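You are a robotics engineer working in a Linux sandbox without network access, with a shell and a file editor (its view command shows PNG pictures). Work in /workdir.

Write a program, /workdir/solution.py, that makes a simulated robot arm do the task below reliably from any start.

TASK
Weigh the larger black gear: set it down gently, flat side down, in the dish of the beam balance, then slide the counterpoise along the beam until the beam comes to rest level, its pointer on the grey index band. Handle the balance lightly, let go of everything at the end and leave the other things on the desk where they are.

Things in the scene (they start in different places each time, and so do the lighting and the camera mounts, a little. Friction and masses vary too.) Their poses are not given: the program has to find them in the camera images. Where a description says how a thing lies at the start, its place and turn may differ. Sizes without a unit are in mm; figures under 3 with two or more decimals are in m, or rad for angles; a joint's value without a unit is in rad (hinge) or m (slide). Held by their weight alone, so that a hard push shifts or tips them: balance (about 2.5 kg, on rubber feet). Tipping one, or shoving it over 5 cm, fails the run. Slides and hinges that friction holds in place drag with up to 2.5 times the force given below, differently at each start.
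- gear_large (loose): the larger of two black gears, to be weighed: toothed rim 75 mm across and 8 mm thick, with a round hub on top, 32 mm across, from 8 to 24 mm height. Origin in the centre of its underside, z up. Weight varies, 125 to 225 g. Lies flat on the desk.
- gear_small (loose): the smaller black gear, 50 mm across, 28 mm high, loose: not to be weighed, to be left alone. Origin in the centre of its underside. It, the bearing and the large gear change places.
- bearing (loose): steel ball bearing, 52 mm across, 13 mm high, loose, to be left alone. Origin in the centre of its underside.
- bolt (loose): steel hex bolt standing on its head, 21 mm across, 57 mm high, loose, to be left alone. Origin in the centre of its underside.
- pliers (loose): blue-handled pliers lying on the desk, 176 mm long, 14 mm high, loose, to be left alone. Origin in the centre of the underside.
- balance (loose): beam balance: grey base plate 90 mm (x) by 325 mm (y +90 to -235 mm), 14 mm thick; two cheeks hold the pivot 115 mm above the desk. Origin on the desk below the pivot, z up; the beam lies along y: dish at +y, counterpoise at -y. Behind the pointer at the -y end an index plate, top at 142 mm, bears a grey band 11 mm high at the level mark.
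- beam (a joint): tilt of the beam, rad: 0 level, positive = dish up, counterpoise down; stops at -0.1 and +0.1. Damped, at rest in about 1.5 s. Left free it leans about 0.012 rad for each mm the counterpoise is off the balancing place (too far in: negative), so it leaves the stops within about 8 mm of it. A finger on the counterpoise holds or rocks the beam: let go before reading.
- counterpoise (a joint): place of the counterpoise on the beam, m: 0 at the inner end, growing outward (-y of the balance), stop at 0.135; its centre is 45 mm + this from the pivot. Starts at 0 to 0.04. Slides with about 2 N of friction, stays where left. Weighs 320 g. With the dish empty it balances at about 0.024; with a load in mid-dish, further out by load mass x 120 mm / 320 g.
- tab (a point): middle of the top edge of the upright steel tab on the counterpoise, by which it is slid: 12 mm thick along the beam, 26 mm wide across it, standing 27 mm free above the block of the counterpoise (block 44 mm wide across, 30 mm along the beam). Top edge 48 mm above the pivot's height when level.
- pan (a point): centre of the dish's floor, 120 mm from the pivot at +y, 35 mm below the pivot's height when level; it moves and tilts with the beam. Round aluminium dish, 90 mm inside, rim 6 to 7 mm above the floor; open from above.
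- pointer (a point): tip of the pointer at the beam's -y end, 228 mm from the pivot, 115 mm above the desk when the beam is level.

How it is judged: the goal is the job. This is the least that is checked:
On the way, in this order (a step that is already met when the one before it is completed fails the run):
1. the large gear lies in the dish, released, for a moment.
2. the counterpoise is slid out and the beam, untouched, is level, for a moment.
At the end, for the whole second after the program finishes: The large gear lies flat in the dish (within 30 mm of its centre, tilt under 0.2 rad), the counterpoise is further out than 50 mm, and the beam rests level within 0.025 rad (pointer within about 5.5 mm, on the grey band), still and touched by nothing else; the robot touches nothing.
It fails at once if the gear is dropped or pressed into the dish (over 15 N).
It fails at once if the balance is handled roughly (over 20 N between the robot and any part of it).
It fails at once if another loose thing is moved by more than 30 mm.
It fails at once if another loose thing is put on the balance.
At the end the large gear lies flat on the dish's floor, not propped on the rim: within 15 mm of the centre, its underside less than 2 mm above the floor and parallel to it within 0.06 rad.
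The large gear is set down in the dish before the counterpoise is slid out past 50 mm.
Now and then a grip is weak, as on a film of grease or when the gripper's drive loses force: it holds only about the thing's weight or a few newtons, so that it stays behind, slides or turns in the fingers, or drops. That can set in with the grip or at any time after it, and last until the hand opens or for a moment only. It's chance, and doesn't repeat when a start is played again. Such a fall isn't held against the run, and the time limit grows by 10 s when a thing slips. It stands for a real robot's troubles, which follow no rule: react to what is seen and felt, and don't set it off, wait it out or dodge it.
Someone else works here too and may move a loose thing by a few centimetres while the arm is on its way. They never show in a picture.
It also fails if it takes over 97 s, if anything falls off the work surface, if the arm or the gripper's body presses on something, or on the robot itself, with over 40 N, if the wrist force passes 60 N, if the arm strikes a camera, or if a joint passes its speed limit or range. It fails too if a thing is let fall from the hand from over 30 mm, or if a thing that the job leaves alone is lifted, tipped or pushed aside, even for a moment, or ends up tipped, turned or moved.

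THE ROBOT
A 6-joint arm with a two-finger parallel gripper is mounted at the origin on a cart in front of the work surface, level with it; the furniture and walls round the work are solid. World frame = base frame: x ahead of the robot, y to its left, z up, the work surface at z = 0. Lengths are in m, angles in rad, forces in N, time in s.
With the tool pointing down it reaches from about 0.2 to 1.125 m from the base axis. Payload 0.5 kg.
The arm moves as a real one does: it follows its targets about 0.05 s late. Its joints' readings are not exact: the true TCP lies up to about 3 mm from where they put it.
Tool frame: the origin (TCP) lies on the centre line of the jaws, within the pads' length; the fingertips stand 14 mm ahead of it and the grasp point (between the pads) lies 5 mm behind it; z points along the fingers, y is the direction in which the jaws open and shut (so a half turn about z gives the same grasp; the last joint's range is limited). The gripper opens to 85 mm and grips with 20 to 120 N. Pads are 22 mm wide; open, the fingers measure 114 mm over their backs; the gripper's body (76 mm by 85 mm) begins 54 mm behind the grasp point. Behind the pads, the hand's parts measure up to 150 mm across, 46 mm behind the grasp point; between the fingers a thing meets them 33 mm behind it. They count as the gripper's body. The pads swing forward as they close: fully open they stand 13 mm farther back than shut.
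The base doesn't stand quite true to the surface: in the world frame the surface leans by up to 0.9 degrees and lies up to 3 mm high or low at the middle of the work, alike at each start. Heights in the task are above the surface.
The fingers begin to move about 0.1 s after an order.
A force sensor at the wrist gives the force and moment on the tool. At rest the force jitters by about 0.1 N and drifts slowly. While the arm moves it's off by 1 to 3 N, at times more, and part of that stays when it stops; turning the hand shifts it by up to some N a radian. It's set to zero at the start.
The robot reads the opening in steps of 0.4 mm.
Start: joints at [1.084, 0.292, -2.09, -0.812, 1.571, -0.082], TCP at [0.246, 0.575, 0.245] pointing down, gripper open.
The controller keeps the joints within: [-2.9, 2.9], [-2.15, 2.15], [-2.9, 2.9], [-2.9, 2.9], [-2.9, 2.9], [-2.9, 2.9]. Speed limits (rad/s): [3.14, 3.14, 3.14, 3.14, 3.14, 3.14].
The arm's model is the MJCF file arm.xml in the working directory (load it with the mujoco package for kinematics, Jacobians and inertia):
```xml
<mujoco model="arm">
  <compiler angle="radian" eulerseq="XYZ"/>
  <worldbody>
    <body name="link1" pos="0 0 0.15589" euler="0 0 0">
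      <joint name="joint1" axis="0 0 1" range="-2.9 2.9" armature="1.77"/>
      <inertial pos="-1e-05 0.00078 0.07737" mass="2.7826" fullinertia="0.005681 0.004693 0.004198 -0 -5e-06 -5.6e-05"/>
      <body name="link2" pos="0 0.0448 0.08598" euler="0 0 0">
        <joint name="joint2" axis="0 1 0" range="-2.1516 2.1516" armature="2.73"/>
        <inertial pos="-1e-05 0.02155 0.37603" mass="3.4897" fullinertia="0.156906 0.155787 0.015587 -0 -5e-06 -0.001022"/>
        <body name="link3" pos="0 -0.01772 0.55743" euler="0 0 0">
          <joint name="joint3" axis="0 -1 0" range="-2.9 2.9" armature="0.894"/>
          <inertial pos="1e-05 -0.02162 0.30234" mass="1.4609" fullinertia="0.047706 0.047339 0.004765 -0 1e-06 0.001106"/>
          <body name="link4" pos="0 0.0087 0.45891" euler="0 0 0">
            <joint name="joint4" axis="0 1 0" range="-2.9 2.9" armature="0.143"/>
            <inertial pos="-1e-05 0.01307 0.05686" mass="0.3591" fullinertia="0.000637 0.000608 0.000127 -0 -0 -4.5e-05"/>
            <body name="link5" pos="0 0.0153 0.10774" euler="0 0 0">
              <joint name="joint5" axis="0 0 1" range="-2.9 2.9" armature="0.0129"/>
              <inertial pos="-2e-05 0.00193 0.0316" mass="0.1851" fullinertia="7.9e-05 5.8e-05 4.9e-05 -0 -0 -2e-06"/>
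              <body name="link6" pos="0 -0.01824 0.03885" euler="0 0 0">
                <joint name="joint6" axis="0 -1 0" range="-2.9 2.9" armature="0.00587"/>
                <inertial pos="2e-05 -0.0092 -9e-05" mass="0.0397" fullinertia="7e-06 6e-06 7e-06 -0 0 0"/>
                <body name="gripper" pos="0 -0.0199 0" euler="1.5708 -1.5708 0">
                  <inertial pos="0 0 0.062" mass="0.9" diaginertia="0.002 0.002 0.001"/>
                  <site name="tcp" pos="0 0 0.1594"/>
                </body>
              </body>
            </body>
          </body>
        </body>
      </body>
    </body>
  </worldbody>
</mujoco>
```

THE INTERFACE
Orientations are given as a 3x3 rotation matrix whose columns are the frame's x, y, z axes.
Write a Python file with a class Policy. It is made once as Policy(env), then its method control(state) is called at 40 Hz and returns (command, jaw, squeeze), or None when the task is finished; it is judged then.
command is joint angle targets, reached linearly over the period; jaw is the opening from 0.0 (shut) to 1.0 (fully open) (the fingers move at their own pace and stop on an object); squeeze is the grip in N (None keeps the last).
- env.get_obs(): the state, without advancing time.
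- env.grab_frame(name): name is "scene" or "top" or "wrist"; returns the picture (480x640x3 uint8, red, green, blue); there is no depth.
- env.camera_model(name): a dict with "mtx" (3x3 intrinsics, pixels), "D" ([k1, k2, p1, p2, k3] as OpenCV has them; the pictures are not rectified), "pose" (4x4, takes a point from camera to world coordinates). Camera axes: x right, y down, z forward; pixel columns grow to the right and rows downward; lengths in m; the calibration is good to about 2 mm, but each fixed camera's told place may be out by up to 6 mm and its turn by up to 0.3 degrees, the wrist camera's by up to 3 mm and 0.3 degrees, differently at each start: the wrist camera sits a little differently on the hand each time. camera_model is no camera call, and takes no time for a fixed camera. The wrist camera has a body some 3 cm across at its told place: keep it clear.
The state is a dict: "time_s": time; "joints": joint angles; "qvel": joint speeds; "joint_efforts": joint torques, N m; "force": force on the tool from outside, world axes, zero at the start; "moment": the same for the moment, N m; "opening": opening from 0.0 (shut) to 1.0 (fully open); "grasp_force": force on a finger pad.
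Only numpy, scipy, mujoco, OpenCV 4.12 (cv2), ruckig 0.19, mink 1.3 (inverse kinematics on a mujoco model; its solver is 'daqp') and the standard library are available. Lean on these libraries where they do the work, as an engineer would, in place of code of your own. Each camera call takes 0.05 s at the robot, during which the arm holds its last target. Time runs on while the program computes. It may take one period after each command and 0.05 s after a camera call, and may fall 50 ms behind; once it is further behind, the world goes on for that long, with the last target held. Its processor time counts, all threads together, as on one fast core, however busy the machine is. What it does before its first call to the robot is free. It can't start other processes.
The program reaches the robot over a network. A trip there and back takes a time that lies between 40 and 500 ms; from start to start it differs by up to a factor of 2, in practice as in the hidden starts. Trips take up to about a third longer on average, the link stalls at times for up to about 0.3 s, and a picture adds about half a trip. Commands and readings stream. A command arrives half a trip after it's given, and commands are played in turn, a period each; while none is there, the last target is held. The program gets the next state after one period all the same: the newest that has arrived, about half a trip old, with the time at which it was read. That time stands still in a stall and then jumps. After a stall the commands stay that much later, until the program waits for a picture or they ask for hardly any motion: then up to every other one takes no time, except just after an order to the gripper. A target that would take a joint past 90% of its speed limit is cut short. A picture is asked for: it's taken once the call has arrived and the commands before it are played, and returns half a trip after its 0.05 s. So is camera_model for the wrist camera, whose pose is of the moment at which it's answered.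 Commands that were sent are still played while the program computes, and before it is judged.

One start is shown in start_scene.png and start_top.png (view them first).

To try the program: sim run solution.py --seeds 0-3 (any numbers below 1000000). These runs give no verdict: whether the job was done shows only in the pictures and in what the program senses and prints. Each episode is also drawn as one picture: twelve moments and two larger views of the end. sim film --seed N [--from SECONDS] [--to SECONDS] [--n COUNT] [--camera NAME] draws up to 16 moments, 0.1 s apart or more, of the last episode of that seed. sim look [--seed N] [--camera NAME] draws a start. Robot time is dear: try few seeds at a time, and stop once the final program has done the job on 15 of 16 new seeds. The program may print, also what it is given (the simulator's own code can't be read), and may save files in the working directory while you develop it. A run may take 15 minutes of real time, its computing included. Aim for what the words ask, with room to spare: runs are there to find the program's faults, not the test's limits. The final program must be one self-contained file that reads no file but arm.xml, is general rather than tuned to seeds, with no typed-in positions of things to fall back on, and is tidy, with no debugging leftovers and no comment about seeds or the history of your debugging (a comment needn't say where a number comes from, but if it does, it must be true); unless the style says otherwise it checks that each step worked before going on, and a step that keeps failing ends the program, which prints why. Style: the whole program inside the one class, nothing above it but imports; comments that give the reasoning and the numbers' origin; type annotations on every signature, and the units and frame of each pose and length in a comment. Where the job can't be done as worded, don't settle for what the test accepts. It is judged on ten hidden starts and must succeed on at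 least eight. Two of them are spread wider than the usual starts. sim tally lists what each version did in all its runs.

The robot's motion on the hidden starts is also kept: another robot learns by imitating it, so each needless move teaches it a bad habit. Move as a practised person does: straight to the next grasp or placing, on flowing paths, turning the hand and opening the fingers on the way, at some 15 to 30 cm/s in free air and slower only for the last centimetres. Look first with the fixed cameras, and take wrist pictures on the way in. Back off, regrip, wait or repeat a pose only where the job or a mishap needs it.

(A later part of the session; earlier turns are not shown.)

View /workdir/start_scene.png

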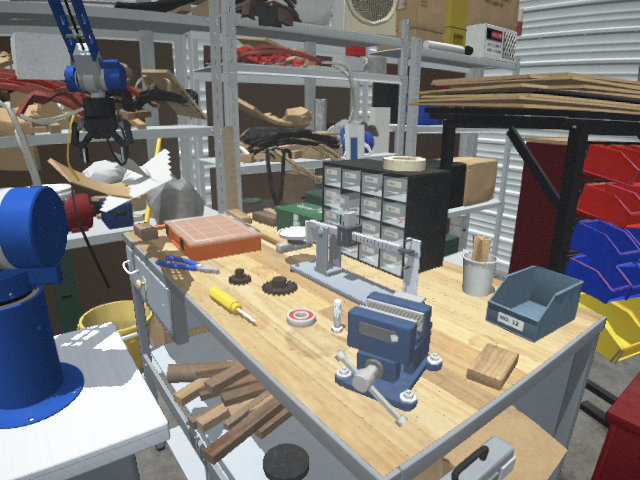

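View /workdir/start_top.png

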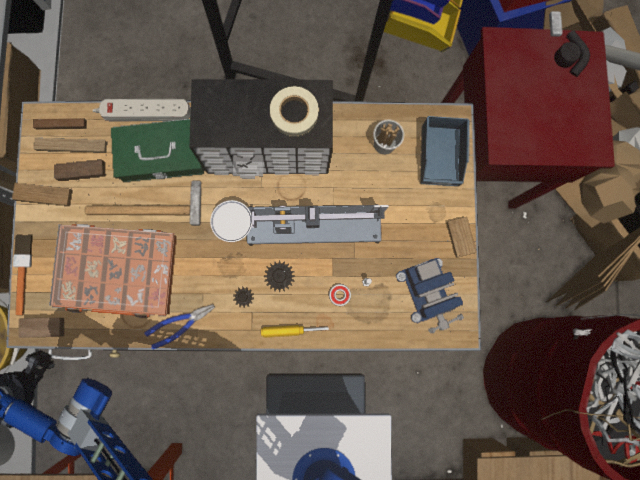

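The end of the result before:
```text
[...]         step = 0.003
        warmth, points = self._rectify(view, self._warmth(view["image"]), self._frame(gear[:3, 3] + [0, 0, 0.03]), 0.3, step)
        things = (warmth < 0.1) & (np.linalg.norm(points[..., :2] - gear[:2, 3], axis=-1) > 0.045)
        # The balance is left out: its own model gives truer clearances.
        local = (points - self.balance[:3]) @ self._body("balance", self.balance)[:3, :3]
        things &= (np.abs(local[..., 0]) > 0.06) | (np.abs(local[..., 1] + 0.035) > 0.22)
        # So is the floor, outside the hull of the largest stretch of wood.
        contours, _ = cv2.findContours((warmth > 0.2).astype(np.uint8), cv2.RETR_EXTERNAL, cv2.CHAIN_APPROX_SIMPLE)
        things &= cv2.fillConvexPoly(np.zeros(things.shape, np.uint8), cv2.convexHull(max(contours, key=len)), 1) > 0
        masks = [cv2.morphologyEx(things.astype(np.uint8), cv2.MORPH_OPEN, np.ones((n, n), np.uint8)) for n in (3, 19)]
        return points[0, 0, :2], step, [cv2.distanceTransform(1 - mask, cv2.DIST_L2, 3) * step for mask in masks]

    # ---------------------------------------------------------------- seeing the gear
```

```bash
cd /workdir && cat -n solution.py | sed -n 1,480p
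```

```bash
cd /workdir && cat -n solution.py | sed -n 481,720p
```

```bash
cd /workdir && cat -n solution.py | sed -n 721,960p; cat ed.py
```

```text
     1	from collections.abc import Callable, Generator, Sequence
     2	from itertools import product
     3	from typing import Any
     4	
     5	import cv2
     6	import mink
     7	import mujoco
     8	import numpy as np
     9	import ruckig
    10	from scipy.interpolate import BSpline
    11	
    12	
    13	class Policy:
    14	    """Weighs the large gear on the beam balance.
    15	
    16	    The gear is picked by its hub and set down by feel. The open jaws then straddle the
    17	    counterpoise's tab and push it with one pad (the least grip, 20 N, is already all that the
    18	    balance may bear); between pushes the wrist camera reads the tilt of the free beam.
    19	
    20	    Lengths are in m, angles in rad, forces in N, and all is in the world frame unless noted.
    21	      hand pose: [x, y, z, heading, rx, ry, lean]. xyz lies midway between the fingertips, heading
    22	          is the azimuth of the camera's side, lean tips the hand towards that side about the jaw
    23	          axis, and (rx, ry) is a rotation vector that tips the whole.
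    24	      balance:   [x, y, z, rx, ry, yaw, tilt of the beam, place of the counterpoise].
    25	      gear:      4x4, gear frame (centre of its underside, z up) to world.
    26	      view:      a camera model (its "pose": camera to world) with its "image".
    27	    """
    28	
    29	    Steps = Generator[np.ndarray, None, Any]  # yields joint targets, one a period
    30	
    31	    PERIOD = 0.025  # s
    32	    SPEED = 0.28  # m/s in free air
    33	    WRIST_RANGE = 2.78  # rad of the last joint's 2.9; the rest is for the hand's tipping
    34	    FULL_OPENING = 0.085
    35	    OPENING = 0.048  # 8 mm either side of the hub, and room for the tab to swing between the pads
    36	    # The pads swing forward as they squeeze and press the gear down with about a third of the grip,
    37	    # so a gear that lies on the balance is taken with the least grip there is.
    38	    FIRM, GENTLE = 40.0, 20.0
    39	    TIP = 0.013  # fingertips ahead of the TCP: 14 mm shut, about 1 mm less on the hub
    40	    # With the camera on the robot's side and the hand leaning that way, the hand hardly reaches
    41	    # past the dish towards the furniture behind, and the camera sees the beam from the side.
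    42	    LEAN = 0.22
    43	    GRIP_HEIGHT = 0.0135  # fingertips over the gear's underside: a pad's low corner clears the rim by 3 mm
    44	    PUSH_HEIGHT = 0.031  # fingertips in the beam's frame: 10 mm over the block, 17 mm down the tab
    45	    TEETH = 20  # counted in wrist pictures
    46	    GEAR_RADIUS = 0.0375  # to the tips of the teeth
    47	    TURNS = (0.0, -0.14, 0.14, -0.28, 0.28, -0.42, 0.42)  # tried for a gear that may not lie flat
    48	    STOP = 0.1  # rad, the beam's stops
    49	    TILT_PER_SLIDE = 12.0  # rad/m
    50	    EMPTY_PLACE = 0.024  # the counterpoise's place that balances the empty dish
    51	    SLIDE_PER_MASS = 0.12 / 0.32  # m/kg: the dish's lever over the counterpoise's mass
    52	    LEVEL = 0.012  # rad; half of what the grey band allows
    53	    TILT, SLIDE = 6, 7  # places in the balance vector
    54	
    55	    # Boxes of the balance as (body, x0, x1, y0, y1, z0, z1), mm in that body's frame. What the task
    56	    # does not give was measured by fitting this model to wrist pictures from many sides.
    57	    BOXES = (
    58	        ("balance", -45, 45, -235, 90, 4, 14),  # base plate, on its feet
    59	        ("balance", -22.7, -15.4, -18, 18, 14, 125.7),  # cheeks
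    60	        ("balance", 15.4, 22.7, -18, 18, 14, 125.7),
    61	        ("balance", 15.5, 21.5, -235.7, -204, 14, 142),  # index plate
    62	        ("beam", -5.7, 5.7, -204, 66, -7.2, 8.7),  # bar
    63	        ("beam", -5.8, 5.8, -217, -204, -2, 3.2),  # pointer
    64	        ("beam", -6.8, 13.7, -229, -217, -2, 2.1),
    65	        ("beam", -15, 15, 63, 69, -43, 9),  # the dish's hanger
    66	        ("poise", -21.7, 21.7, -15, 15, -21, 21),  # block
    67	        ("poise", -13, 13, -6, 6, 21, 48),  # tab
    68	    )
    69	    BEVEL = 0.0015  # radius of the boxes' edges
    70	    RIM_RADIUS, RIM_HEIGHT = 0.0486, -0.0283  # outer top edge of the dish, beam frame
    71	
    72	    def __init__(self, env: Any) -> None:
    73	        self.env = env
    74	        self.arm = mujoco.MjModel.from_xml_path("arm.xml")
    75	        self.arm_data = mujoco.MjData(self.arm)
    76	        self.ik = mink.Configuration(self.arm)
    77	        self.ik_task = mink.FrameTask("tcp", "site", position_cost=1.0, orientation_cost=0.3)
    78	        self.ik_limits = [mink.ConfigurationLimit(self.arm, min_distance_from_limits=0.02)]
    79	        self._build_scene()
    80	
    81	        self.state = env.get_obs()
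    82	        self.stale = 0  # periods since the last new reading
    83	        self.pace = 0.0  # m/s, handed on from one move to the next
    84	        self.ik.update(self.state["joints"])
    85	        tcp = self._tcp()
    86	        self.wrist_lens = env.camera_model("wrist")
    87	        self.mount = np.linalg.inv(tcp) @ self.wrist_lens["pose"]  # camera to tool frame
    88	        self.pose = np.r_[tcp[:3, 3] + self.TIP * tcp[:3, 2], np.arctan2(tcp[1, 0], tcp[0, 0]), 0, 0, 0]
    89	        self.opening, self.squeeze = self.FULL_OPENING, self.FIRM
    90	        self.balance = np.zeros(8)
    91	        self.heaves: list[float] = []  # upward wrist force, one reading a period
    92	        self.carry: slice | None = None  # those of them taken with the gear in hand
    93	        self.error = 0.0  # how much further out the camera sees the tab than a pad feels it
    94	        self.steps = self._job()
    95	
    96	    def control(self, state: dict) -> tuple[np.ndarray, float, float] | None:
    97	        """Joint targets (rad), jaw (0 to 1) and squeeze (N) for this period, or None at the end."""
    98	        self.stale = 0 if state["time_s"] > self.state["time_s"] else self.stale + 1
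    99	        self.state = state
   100	        self.heaves.append(state["force"][2])
   101	        try:
   102	            return next(self.steps), self.opening / self.FULL_OPENING, self.squeeze
   103	        except StopIteration:
   104	            return None
   105	        except RuntimeError as reason:
   106	            print(f"Giving up: {reason}")
   107	            return None
   108	
   109	    # ---------------------------------------------------------------- the job
   110	
   111	    def _job(self) -> Steps:
   112	        """The whole task; a step that keeps failing raises RuntimeError with the reason."""
   113	        top = self._look("top")
   114	        self._find_balance(top)
   115	        gear = self._match_teeth(top, [self._frame([0.55, 0, 0])], 0.45)  # all the desk in easy reach
   116	        if gear is None:
   117	            raise RuntimeError("the large gear is not in the top picture")
   118	        self.clutter = self._map_clutter(top, gear)
   119	        # The last joint falls short of a half turn either way, so the camera gets to the robot's
   120	        # side by turning the way that leaves the jaws best in line with the beam.
   121	        along = self._at("beam", [0, -0.13, 0], self.balance)
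   122	        self.turn = -1 if self.balance[5] - self._arm_azimuth(along) > 0.1 else 1
   123	        self.opening = self.OPENING
   124	
   125	        for _ in range(6):
   126	            if not self._in_dish(gear):
   127	                gear = yield from self._pick(gear)
   128	                if not (yield from self._place(gear)):
   129	                    gear = yield from self._recover()
   130	                    continue
   131	            gear = yield from self._check_dish()
   132	            if self._in_dish(gear):
   133	                yield from self._level_beam()
   134	                return
   135	        raise RuntimeError("the gear would not stay in the hand or lie flat in the dish")
   136	
   137	    def _pick(self, gear: np.ndarray) -> Steps:
   138	        """Closes the jaws on the hub; returns the gear's pose as last seen."""
   139	        for _ in range(4):
   140	            self._expect_tilt(self._on_dish(gear))
   141	            yield from self._fly(self._raised(self._choose_grasp(gear), 0.06))
   142	            view = self._look("wrist")
   143	            seen = self._find_gear(view, [gear], 0.1)
   144	            if seen is None:
   145	                gear = yield from self._recover()
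   146	                continue
   147	            moved, gear = np.linalg.norm(seen[:2, 3] - gear[:2, 3]), seen
   148	            if moved > 0.06:  # too far to put right on the way down
   149	                continue
   150	            if self._on_dish(gear):  # room is tight there, so the balance's place has to be exact
   151	                self._track_balance(view, gear, doubt=0.018)
   152	            grasp = self._choose_grasp(gear, self.pose[3])
   153	            room = self._room(grasp)
   154	            if room < -0.004:  # the hand's model is about that much too large
   155	                raise RuntimeError("the gear lies too far under the balance for the hand to reach it")
   156	            path = [self._raised(grasp, 0.06 if moved > 0.015 else 0.04), self._raised(grasp, 0.025), grasp]
   157	            speed, finish = (0.16, 0.045) if room > 0.005 else (0.05, 0.02)
   158	            if (yield from self._move(path, speed, (0.012, finish), limit=7.0)):
   159	                self.opening, self.squeeze = 0.0, self.GENTLE if self._on_dish(gear) else self.FIRM
   160	                yield from self._wait(0.9, lambda: self.state["grasp_force"] > 0.6 * self.squeeze)
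   161	                if not self._dropped():
   162	                    return gear
   163	                yield from self._let_go()
   164	            yield from self._move([self._raised(self.pose, 0.06)])
   165	            if 0.009 < gear[2, 3] < 0.024 and moved < 0.01 and self._off_plate(gear):  # the hub is 16 mm high
   166	                raise RuntimeError("the gear has landed on its hub, and the hand cannot turn it over")
   167	            print("The jaws missed the hub; looking again.")
   168	        raise RuntimeError("the gear could not be grasped")
   169	
   170	    def _place(self, gear: np.ndarray) -> Steps:
   171	        """Carries the gear to the dish and lets it go there; returns False if it was lost on the way."""
   172	        in_hand = np.linalg.inv(self._tcp()) @ gear  # gear to tool frame
   173	        grasped = len(self.heaves)
   174	        self._expect_tilt(laden=False)
   175	        for attempt in range(3):
   176	            # From here the camera sees the dish past the gear. Like the way down, the place keeps to
   177	            # the robot's side, since furniture may stand right behind the dish.
   178	            over = self._pose_in_dish()
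   179	            over[:3] = self._at("beam", [-0.02, 0.13, 0.038], self.balance)
   180	            if not (yield from self._fly(over, in_hand)):
   181	                return False
   182	            view = self._look("wrist")
   183	            if self._dropped():
   184	                return False
   185	            # A weak grip lets the gear sink, or turn about the jaw axis at the pads, 7 mm past the TCP.
   186	            turns = [self._frame([0, 0, 0.007], [0, a, 0]) @ self._frame([0, 0, -0.007]) for a in self.TURNS]
   187	            held = self._find_gear(view, [self._tcp() @ turn @ in_hand for turn in turns], 0.012)
   188	            if held is not None:
   189	                in_hand = np.linalg.inv(self._tcp()) @ held
   190	            expected = self.balance[:2]
   191	            self._track_balance(view, self._tcp() @ in_hand, doubt=0.018)
   192	            if np.linalg.norm(self.balance[:2] - expected) > 0.03 and attempt == 0:
   193	                continue  # moved too far to put right on the way down
   194	            if (yield from self._set_down(in_hand, attempt)):
   195	                self.carry = slice(grasped, len(self.heaves))
   196	                yield from self._let_go()
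   197	                return True
   198	            if self._dropped():
   199	                return False
   200	            print("The gear met something above the dish's floor; looking again.")
   201	        raise RuntimeError("the gear cannot be brought down into the dish")
   202	
   203	    def _set_down(self, in_hand: np.ndarray, attempt: int) -> Steps:
   204	        """Lowers the gear (in_hand: gear to tool frame) into the dish; returns whether it got to the floor.
   205	
   206	        Gear and dish were seen in one picture, so the camera's own error cancels. The gear pushes the
   207	        dish down to its stop, so the hand is tipped to suit that and follows the dish's swing.
   208	        """
   209	        down, floor = self._pose_in_dish(in_hand), self._pan()[:3, :3]
   210	        rise = 0.12 * (self.balance[self.TILT] + self.STOP)  # of the dish above its stop
   211	        near = 0.001 + 0.002 * attempt  # towards the robot, further if something behind the dish was in the way
   212	        offsets = ((-0.012, 0.004 + 0.2 * rise, 0.024 + rise), (-near, 0.001 + 0.2 * rise, 0.016 + rise),
   213	                   (-near, 0.1 * rise, 0.008 + rise / 2), (-near, 0, 0.004), (-near, 0, -0.005))  # in the dish's frame
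   214	        *path, below = (down + np.r_[floor @ offset, 0, 0, 0, 0] for offset in offsets)
   215	        # At 5 mm/s the force builds to only some 5 N by the time the news of the touch has acted.
   216	        if (yield from self._move(path, 0.12, (0.006, 0.02), end=0.005, limit=4.5, until=self._dropped)):
   217	            yield from self._move([below], 0.005, limit=2.2, until=self._dropped)
   218	        return not self._dropped() and self.pose[2] - down[2] < 0.005 + 0.003 * attempt
   219	
   220	    def _check_dish(self) -> Steps:
   221	        """Heads for the tab, stopping where both it and the dish show; returns the gear's pose."""
   222	        midway = self._pose_at_tab(0.0, -self.STOP)
   223	        midway[:3] = self._at("balance", [0, 0.02, 0.205], self.balance)  # 30 mm above the tab's top
   224	        midway[3] = self._heading(midway[:3])
   225	        rise = max(0.19 - self.pose[2], 0.0)  # straight up out of the dish, to pass over the hanger
   226	        yield from self._move([self._raised(self.pose, rise / 2), self._raised(self.pose, rise), midway])
   227	        yield from self._wait(0.1)
   228	        view = self._look("wrist")
   229	        self._expect_tilt(laden=True)
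   230	        self._track_balance(view, self._pan(), doubt=0.006)
   231	        gear = self._find_gear(view, [self._pan()], 0.04)
   232	        return (yield from self._recover()) if gear is None else gear
   233	
   234	    def _recover(self) -> Steps:
   235	        """Finds the gear again after a mishap, looking from ever higher up; returns its pose."""
   236	        print("The gear is not where it should be; looking for it.")
< truncated lines 237-245 >
... may have come to lie on the edge of something
   246	                planes = [gear @ self._frame([0, 0, 0], [a, b, 0]) for a, b in product(self.TURNS, repeat=2)]
   247	                gear = self._find_gear(view, planes, 0.009)
   248	            if gear is not None:
   249	                return gear
   250	        raise RuntimeError("the gear is nowhere to be seen")
   251	
   252	    def _level_beam(self) -> Steps:
   253	        """Slides the counterpoise until the free beam rests level."""
   254	        goal = self.EMPTY_PLACE + self._guess_mass() * self.SLIDE_PER_MASS
   255	        low, high = 0.055, 0.135  # the balancing place lies between these
   256	        astride = False
   257	        for _ in range(10):
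   258	            if not astride:
   259	                rest = self._rest_pose()
   260	                path = [self._raised(rest, 0.035), self._raised(rest, 0.02), rest]
   261	                astride = yield from self._move(path, 0.2, (0.01, 0.06), limit=6.0)
   262	            if astride:
   263	                yield from self._push(goal)
   264	                tilt = yield from self._read_beam()
   265	            if not astride or abs(tilt) < self.LEVEL:
   266	                # From above the tab the fingers hide nothing and can touch nothing: the last word.
   267	                astride = False
   268	                yield from self._move([self._raised(self.pose, 0.04)], 0.15)
   269	                yield from self._wait(0.1)
   270	                self._track_balance(self._look("wrist"), None)
   271	                tilt = self.balance[self.TILT]
   272	                if abs(tilt) < self.LEVEL + 0.005:
   273	                    print(f"Level within {abs(tilt):.3f} rad; counterpoise at {self.balance[self.SLIDE]:.4f} m.")
   274	                    return
   275	            place = self.balance[self.SLIDE]
   276	            if abs(tilt) < self.STOP - 0.005:
   277	                goal = place - tilt / self.TILT_PER_SLIDE
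   278	            elif tilt < 0:  # on a stop it is at least 8 mm off, and seldom more than 16
   279	                low = max(low, place)
   280	                goal = max(min(place + 0.012, (low + high) / 2), goal)
   281	            else:
   282	                high = min(high, place)
   283	                goal = min(max(place - 0.012, (low + high) / 2), goal)
   284	        raise RuntimeError("the beam would not come level")
   285	
   286	    def _guess_mass(self) -> float:
   287	        """The gear's mass in kg, good to some 20 g, from the wrist force with and just without it."""
   288	        if self.carry is None:
   289	            return 0.175  # the middle of its range
   290	        free = self.heaves[self.carry.start - 50:self.carry.start - 5] + self.heaves[self.carry.stop + 12:]
   291	        mass = (np.median(free) - np.median(self.heaves[self.carry])) / 9.81
   292	        # For about half of the carry the dish bears whatever it takes to push it down to its stop.
   293	        lift = self.balance[self.SLIDE] - self.EMPTY_PLACE + self.STOP / self.TILT_PER_SLIDE
   294	        mass += 0.5 * max(lift, 0.0) / self.SLIDE_PER_MASS
   295	        return float(np.clip(mass, 0.14, 0.21))  # from these limits the beam is free for 125 and 225 g too
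   296	
   297	    def _push(self, goal: float) -> Steps:
   298	        """Feels for the tab, pushes it from there as far as goal (m on the slide) is away, and lets go."""
   299	        tilt, place = self.balance[self.TILT:]
   300	        way = 1 if goal > place else -1
   301	        ahead = np.r_[-way * self._body("beam", self.balance)[:3, 1], 0, 0, 0, 0]
   302	
   303	        def touching() -> bool:
   304	            return self.state["grasp_force"] > 0.15  # a free pad reads zero
   305	
   306	        def past(pose: np.ndarray) -> float:
   307	            """How far (m) the fingertips read beyond a hand pose in the direction of the push."""
   308	            return float(ahead[:3] @ (self._fingertips() - pose[:3]))
   309	
   310	        contact = self._pose_at_tab(place - self.error, tilt, way)
   311	        yield from self._move([contact - 0.003 * ahead], 0.1, end=0.008, limit=8.0, until=touching)
   312	        yield from self._move([contact + 0.009 * ahead], 0.008, limit=8.0, until=touching)
   313	        if touching():
   314	            self.error = float(np.clip(self.error - way * past(contact), -0.008, 0.008))
   315	            end = self._pose_at_tab(goal - self.error, tilt, way)
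   316	            # Friction in the joints leaves the hand up to 3 mm behind its target, so the last of the push
   317	            # creeps on until the joints read the goal, less the 1.1 mm that passes before a stop acts.
   318	            # Even the shortest push waits until the tab has begun to slide.
   319	            enough = max(-0.0011, past(end) + 0.0003)
   320	            if past(end) > -0.006 or (yield from self._move([end - 0.001 * ahead], 0.08, end=0.006, limit=12.0)):
   321	                yield from self._move([end + 0.007 * ahead], 0.006, limit=8.0, until=lambda: past(end) > enough)
   322	            self.balance[self.SLIDE] = goal + way * (past(end) + 0.0011)
   323	        yield from self._move([self.pose - 0.007 * ahead, self._rest_pose()], 0.1)
   324	
   325	    def _read_beam(self) -> Steps:
   326	        """Waits for the free beam to settle; returns its tilt."""
   327	        yield from self._wait(1.1)
   328	        last = np.inf
   329	        for _ in range(8):
   330	            self._track_balance(self._look("wrist"), None)
   331	            tilt = self.balance[self.TILT]
   332	            if abs(tilt - last) < 0.003:
   333	                return tilt
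   334	            last = tilt
   335	            yield from self._wait(0.15)
   336	        raise RuntimeError("the beam does not come to rest")
   337	
   338	    def _let_go(self) -> Steps:
   339	        """Opens the jaws and waits until they are clear of the hub."""
   340	        self.opening = self.OPENING
   341	        yield from self._wait(0.8, lambda: self.state["opening"] * self.FULL_OPENING > self.OPENING - 0.006)
   342	
   343	    def _dropped(self) -> bool:
   344	        """Whether the jaws are not on the hub, on which they read about 28 mm as the pads give."""
   345	        return not 0.019 < self.state["opening"] * self.FULL_OPENING < 0.036
   346	
   347	    def _expect_tilt(self, laden: bool) -> None:
   348	        """Sets the model's beam as it rests before the slide: the gear takes the dish to its stop."""
   349	        empty = self.TILT_PER_SLIDE * (self.balance[self.SLIDE] - self.EMPTY_PLACE)
   350	        self.balance[self.TILT] = -self.STOP if laden else np.clip(empty, -self.STOP, self.STOP)
   351	
   352	    def _off_plate(self, gear: np.ndarray) -> bool:
   353	        """Whether the gear's centre lies beside the balance's base plate."""
   354	        return bool(np.linalg.norm(self._from_middle(gear[:3, 3])) > 0.045)
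   355	
   356	    def _on_dish(self, gear: np.ndarray) -> bool:
   357	        """Whether the gear's weight is on the dish, be it on the floor or the rim."""
   358	        return bool(np.linalg.norm(gear[:3, 3] - self._pan()[:3, 3]) < 0.045)
   359	
   360	    def _in_dish(self, gear: np.ndarray) -> bool:
   361	        """The gear has 7.5 mm of play; propped on the rim it would be off centre and tipped by 0.08 rad."""
   362	        local = np.linalg.inv(self._pan()) @ gear
   363	        return bool(np.hypot(*local[:2, 3]) < 0.01 and abs(local[2, 3]) < 0.006 and np.hypot(*local[:2, 2]) < 0.05)
   364	
   365	    # ---------------------------------------------------------------- where the hand should be
   366	
   367	    def _arm_azimuth(self, point: np.ndarray) -> float:
   368	        """First joint's angle with the hand over point; the hand is 51 mm left of the arm's plane."""
   369	        return np.arctan2(point[1], point[0]) - np.arcsin(0.051 / np.hypot(*point[:2]))
   370	
   371	    def _heading(self, point: np.ndarray) -> float:
   372	        """The reachable heading at point nearest to jaws along the beam, camera on the robot's side."""
   373	        azimuth = self._arm_azimuth(point)
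   374	        return np.clip(self.balance[5] + self.turn * np.pi, azimuth - self.WRIST_RANGE, azimuth + self.WRIST_RANGE)
   375	
   376	    def _pose_on(self, gear: np.ndarray, heading: float) -> np.ndarray:
   377	        """Hand pose that holds the hub of a gear lying at that pose."""
   378	        up = gear[:3, 2]
   379	        return np.r_[gear[:3, 3] + self.GRIP_HEIGHT * up, heading, -up[1], up[0], self.LEAN]
   380	
   381	    def _pose_in_dish(self, in_hand: np.ndarray | None = None) -> np.ndarray:
   382	        """Hand pose that lays the gear (in_hand: gear to tool frame) in the dish, down on its stop."""
   383	        pan = self._pan()
   384	        pose = self._pose_on(pan, self._heading(pan[:3, 3]))
   385	        if in_hand is not None:
   386	            skew = np.cross((self._tool(pose) @ in_hand)[:3, 2], pan[:3, 2])[:2]
   387	            if np.linalg.norm(skew) > 0.06:  # turned in the fingers, more than the camera can be out
   388	                pose[4:6] += skew
   389	            pose[:3] += pan[:3, 3] - (self._tool(pose) @ in_hand)[:3, 3]
   390	        return pose
   391	
   392	    def _pose_at_tab(self, place: float, tilt: float, way: int = 1) -> np.ndarray:
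   393	        """Hand pose with a pad just on the tab, to push it out (way 1) or in (-1)."""
   394	        balance = self._with(tilt=tilt, slide=place)
   395	        inward = self._body("balance", balance)[:3, 1]
   396	        face, top = (self._at("poise", [0, way * 0.006, z], balance) for z in (self.PUSH_HEIGHT, 0.047))
   397	        heading = self._heading(face)
   398	        askew = heading - balance[5] - self.turn * np.pi
   399	        # The upright pad meets the tab's top edge if that leans to it; held askew, it leads with a
   400	        # corner, 11 mm from its middle.
   401	        lead = max(way * inward @ (top - face), 0.0) + 0.011 * abs(np.sin(askew))
   402	        jaw_axis = np.array([np.sin(heading), -np.cos(heading), 0])  # towards the dish
   403	        return np.r_[face + way * (lead * inward - self.OPENING / 2 * jaw_axis), heading, 0, 0, self.LEAN]
   404	
   405	    def _rest_pose(self) -> np.ndarray:
   406	        """Hand pose astride the tab that leaves the beam free from stop to stop."""
   407	        return self._pose_at_tab(self.balance[self.SLIDE] - self.error - 0.009, -self.STOP)
   408	
   409	    def _choose_grasp(self, gear: np.ndarray, present: float | None = None) -> np.ndarray:
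   410	        """Grasp with room round the hand and, where there is a choice, the least turning."""
   411	        azimuth = self._arm_azimuth(gear[:3, 3])
   412	        wanted = self._heading(self._pan()[:3, 3]) if present is None else present
   413	        best, least = None, np.inf
   414	        reach = azimuth - self.WRIST_RANGE, azimuth + self.WRIST_RANGE
   415	        for heading in np.clip(wanted + np.arange(-28, 29) * 0.2, *reach):
   416	            pose = self._pose_on(gear, heading)
   417	            tool = self._tool(pose)
   418	            knuckles = [tool[:2, 3] + s * tool[:2, 1] for s in (-0.065, -0.045, 0.045, 0.065)]
   419	            gaps = [self._gap(0, p) for p in knuckles] + [self._gap(1, (tool @ self.mount)[:2, 3])]
   420	            # In radians of turning: 1 mm short of 18 from the balance costs 0.3, of 25 from clutter 0.06.
   421	            cost = abs(heading - wanted) + 300 * max(0.018 - self._room(pose), 0) + 60 * max(0.025 - min(gaps), 0)
   422	            if cost < least:
   423	                best, least = pose, cost
   424	        return best
   425	
   426	    def _room(self, grasp: np.ndarray) -> float:
   427	        """Least clearance from the balance on the way down to a grasp."""
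   428	        return min(self._clearance(self._raised(grasp, height)) for height in (0, 0.03, 0.06))
   429	
   430	    def _gap(self, layer: int, point: np.ndarray) -> float:
   431	        """Distance from point (xy) to the nearest thing on that layer of the clutter map."""
   432	        origin, step, layers = self.clutter
   433	        row, col = np.clip(np.round((point - origin) / step).astype(int), 0, len(layers[layer]) - 1)
   434	        return float(layers[layer][row, col])
   435	
   436	    @staticmethod
   437	    def _raised(pose: np.ndarray, height: float) -> np.ndarray:
   438	        """The hand pose moved up by height (m, world z)."""
   439	        return pose + np.r_[0, 0, height, 0, 0, 0, 0]
   440	
   441	    # ---------------------------------------------------------------- motion
   442	
   443	    @staticmethod
   444	    def _frame(origin: Sequence[float], rotvec: Sequence[float] = (0, 0, 0)) -> np.ndarray:
   445	        """4x4 transform from an origin (m) and a rotation vector (rad), both in the outer frame."""
   446	        frame = np.eye(4)
   447	        frame[:3, :3], frame[:3, 3] = cv2.Rodrigues(np.array(rotvec, float))[0], origin
   448	        return frame
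   449	
   450	    def _tool(self, pose: np.ndarray) -> np.ndarray:
   451	        """Tool frame to world for a hand pose."""
   452	        return (self._frame(pose[:3], [*pose[4:6], 0]) @ self._frame([0, 0, 0], [0, 0, pose[3]])
   453	                @ self._frame([0, 0, 0], [0, pose[6], 0]) @ self._frame([0, 0, self.TIP], [np.pi, 0, 0]))
   454	
   455	    def _tcp(self) -> np.ndarray:
   456	        """Tool frame to world as the joints read now."""
   457	        self.arm_data.qpos[:] = self.state["joints"]
   458	        mujoco.mj_kinematics(self.arm, self.arm_data)
   459	        frame = self._frame(self.arm_data.site_xpos[0])
   460	        frame[:3, :3] = self.arm_data.site_xmat[0].reshape(3, 3)
   461	        return frame
   462	
   463	    def _fingertips(self) -> np.ndarray:
   464	        """World point midway between the fingertips as the joints read now."""
   465	        return (self._tcp() @ [0, 0, self.TIP, 1])[:3]
   466	
   467	    def _joints(self, pose: np.ndarray) -> np.ndarray:
   468	        """Makes pose the hand's target; returns the joint angles for it."""
   469	        self.pose = pose
   470	        self.ik_task.set_target(mink.SE3.from_matrix(self._tool(pose)))
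   471	        for _ in range(2):
   472	            step = mink.solve_ik(self.ik, [self.ik_task], 1.0, "daqp", 1e-8, limits=self.ik_limits)
   473	            self.ik.integrate_inplace(step, 1.0)
   474	        if np.linalg.norm(self.ik_task.compute_error(self.ik)[:3]) > 0.01:
   475	            raise RuntimeError("the path leaves the arm's reach")
   476	        return self.ik.q
   477	
   478	    def _curve(self, path: Sequence[np.ndarray]) -> BSpline:
   479	        """Smooth curve from the present pose to the last of path, drawn towards the others."""
   480	        points = np.array([self.pose, *path])
```

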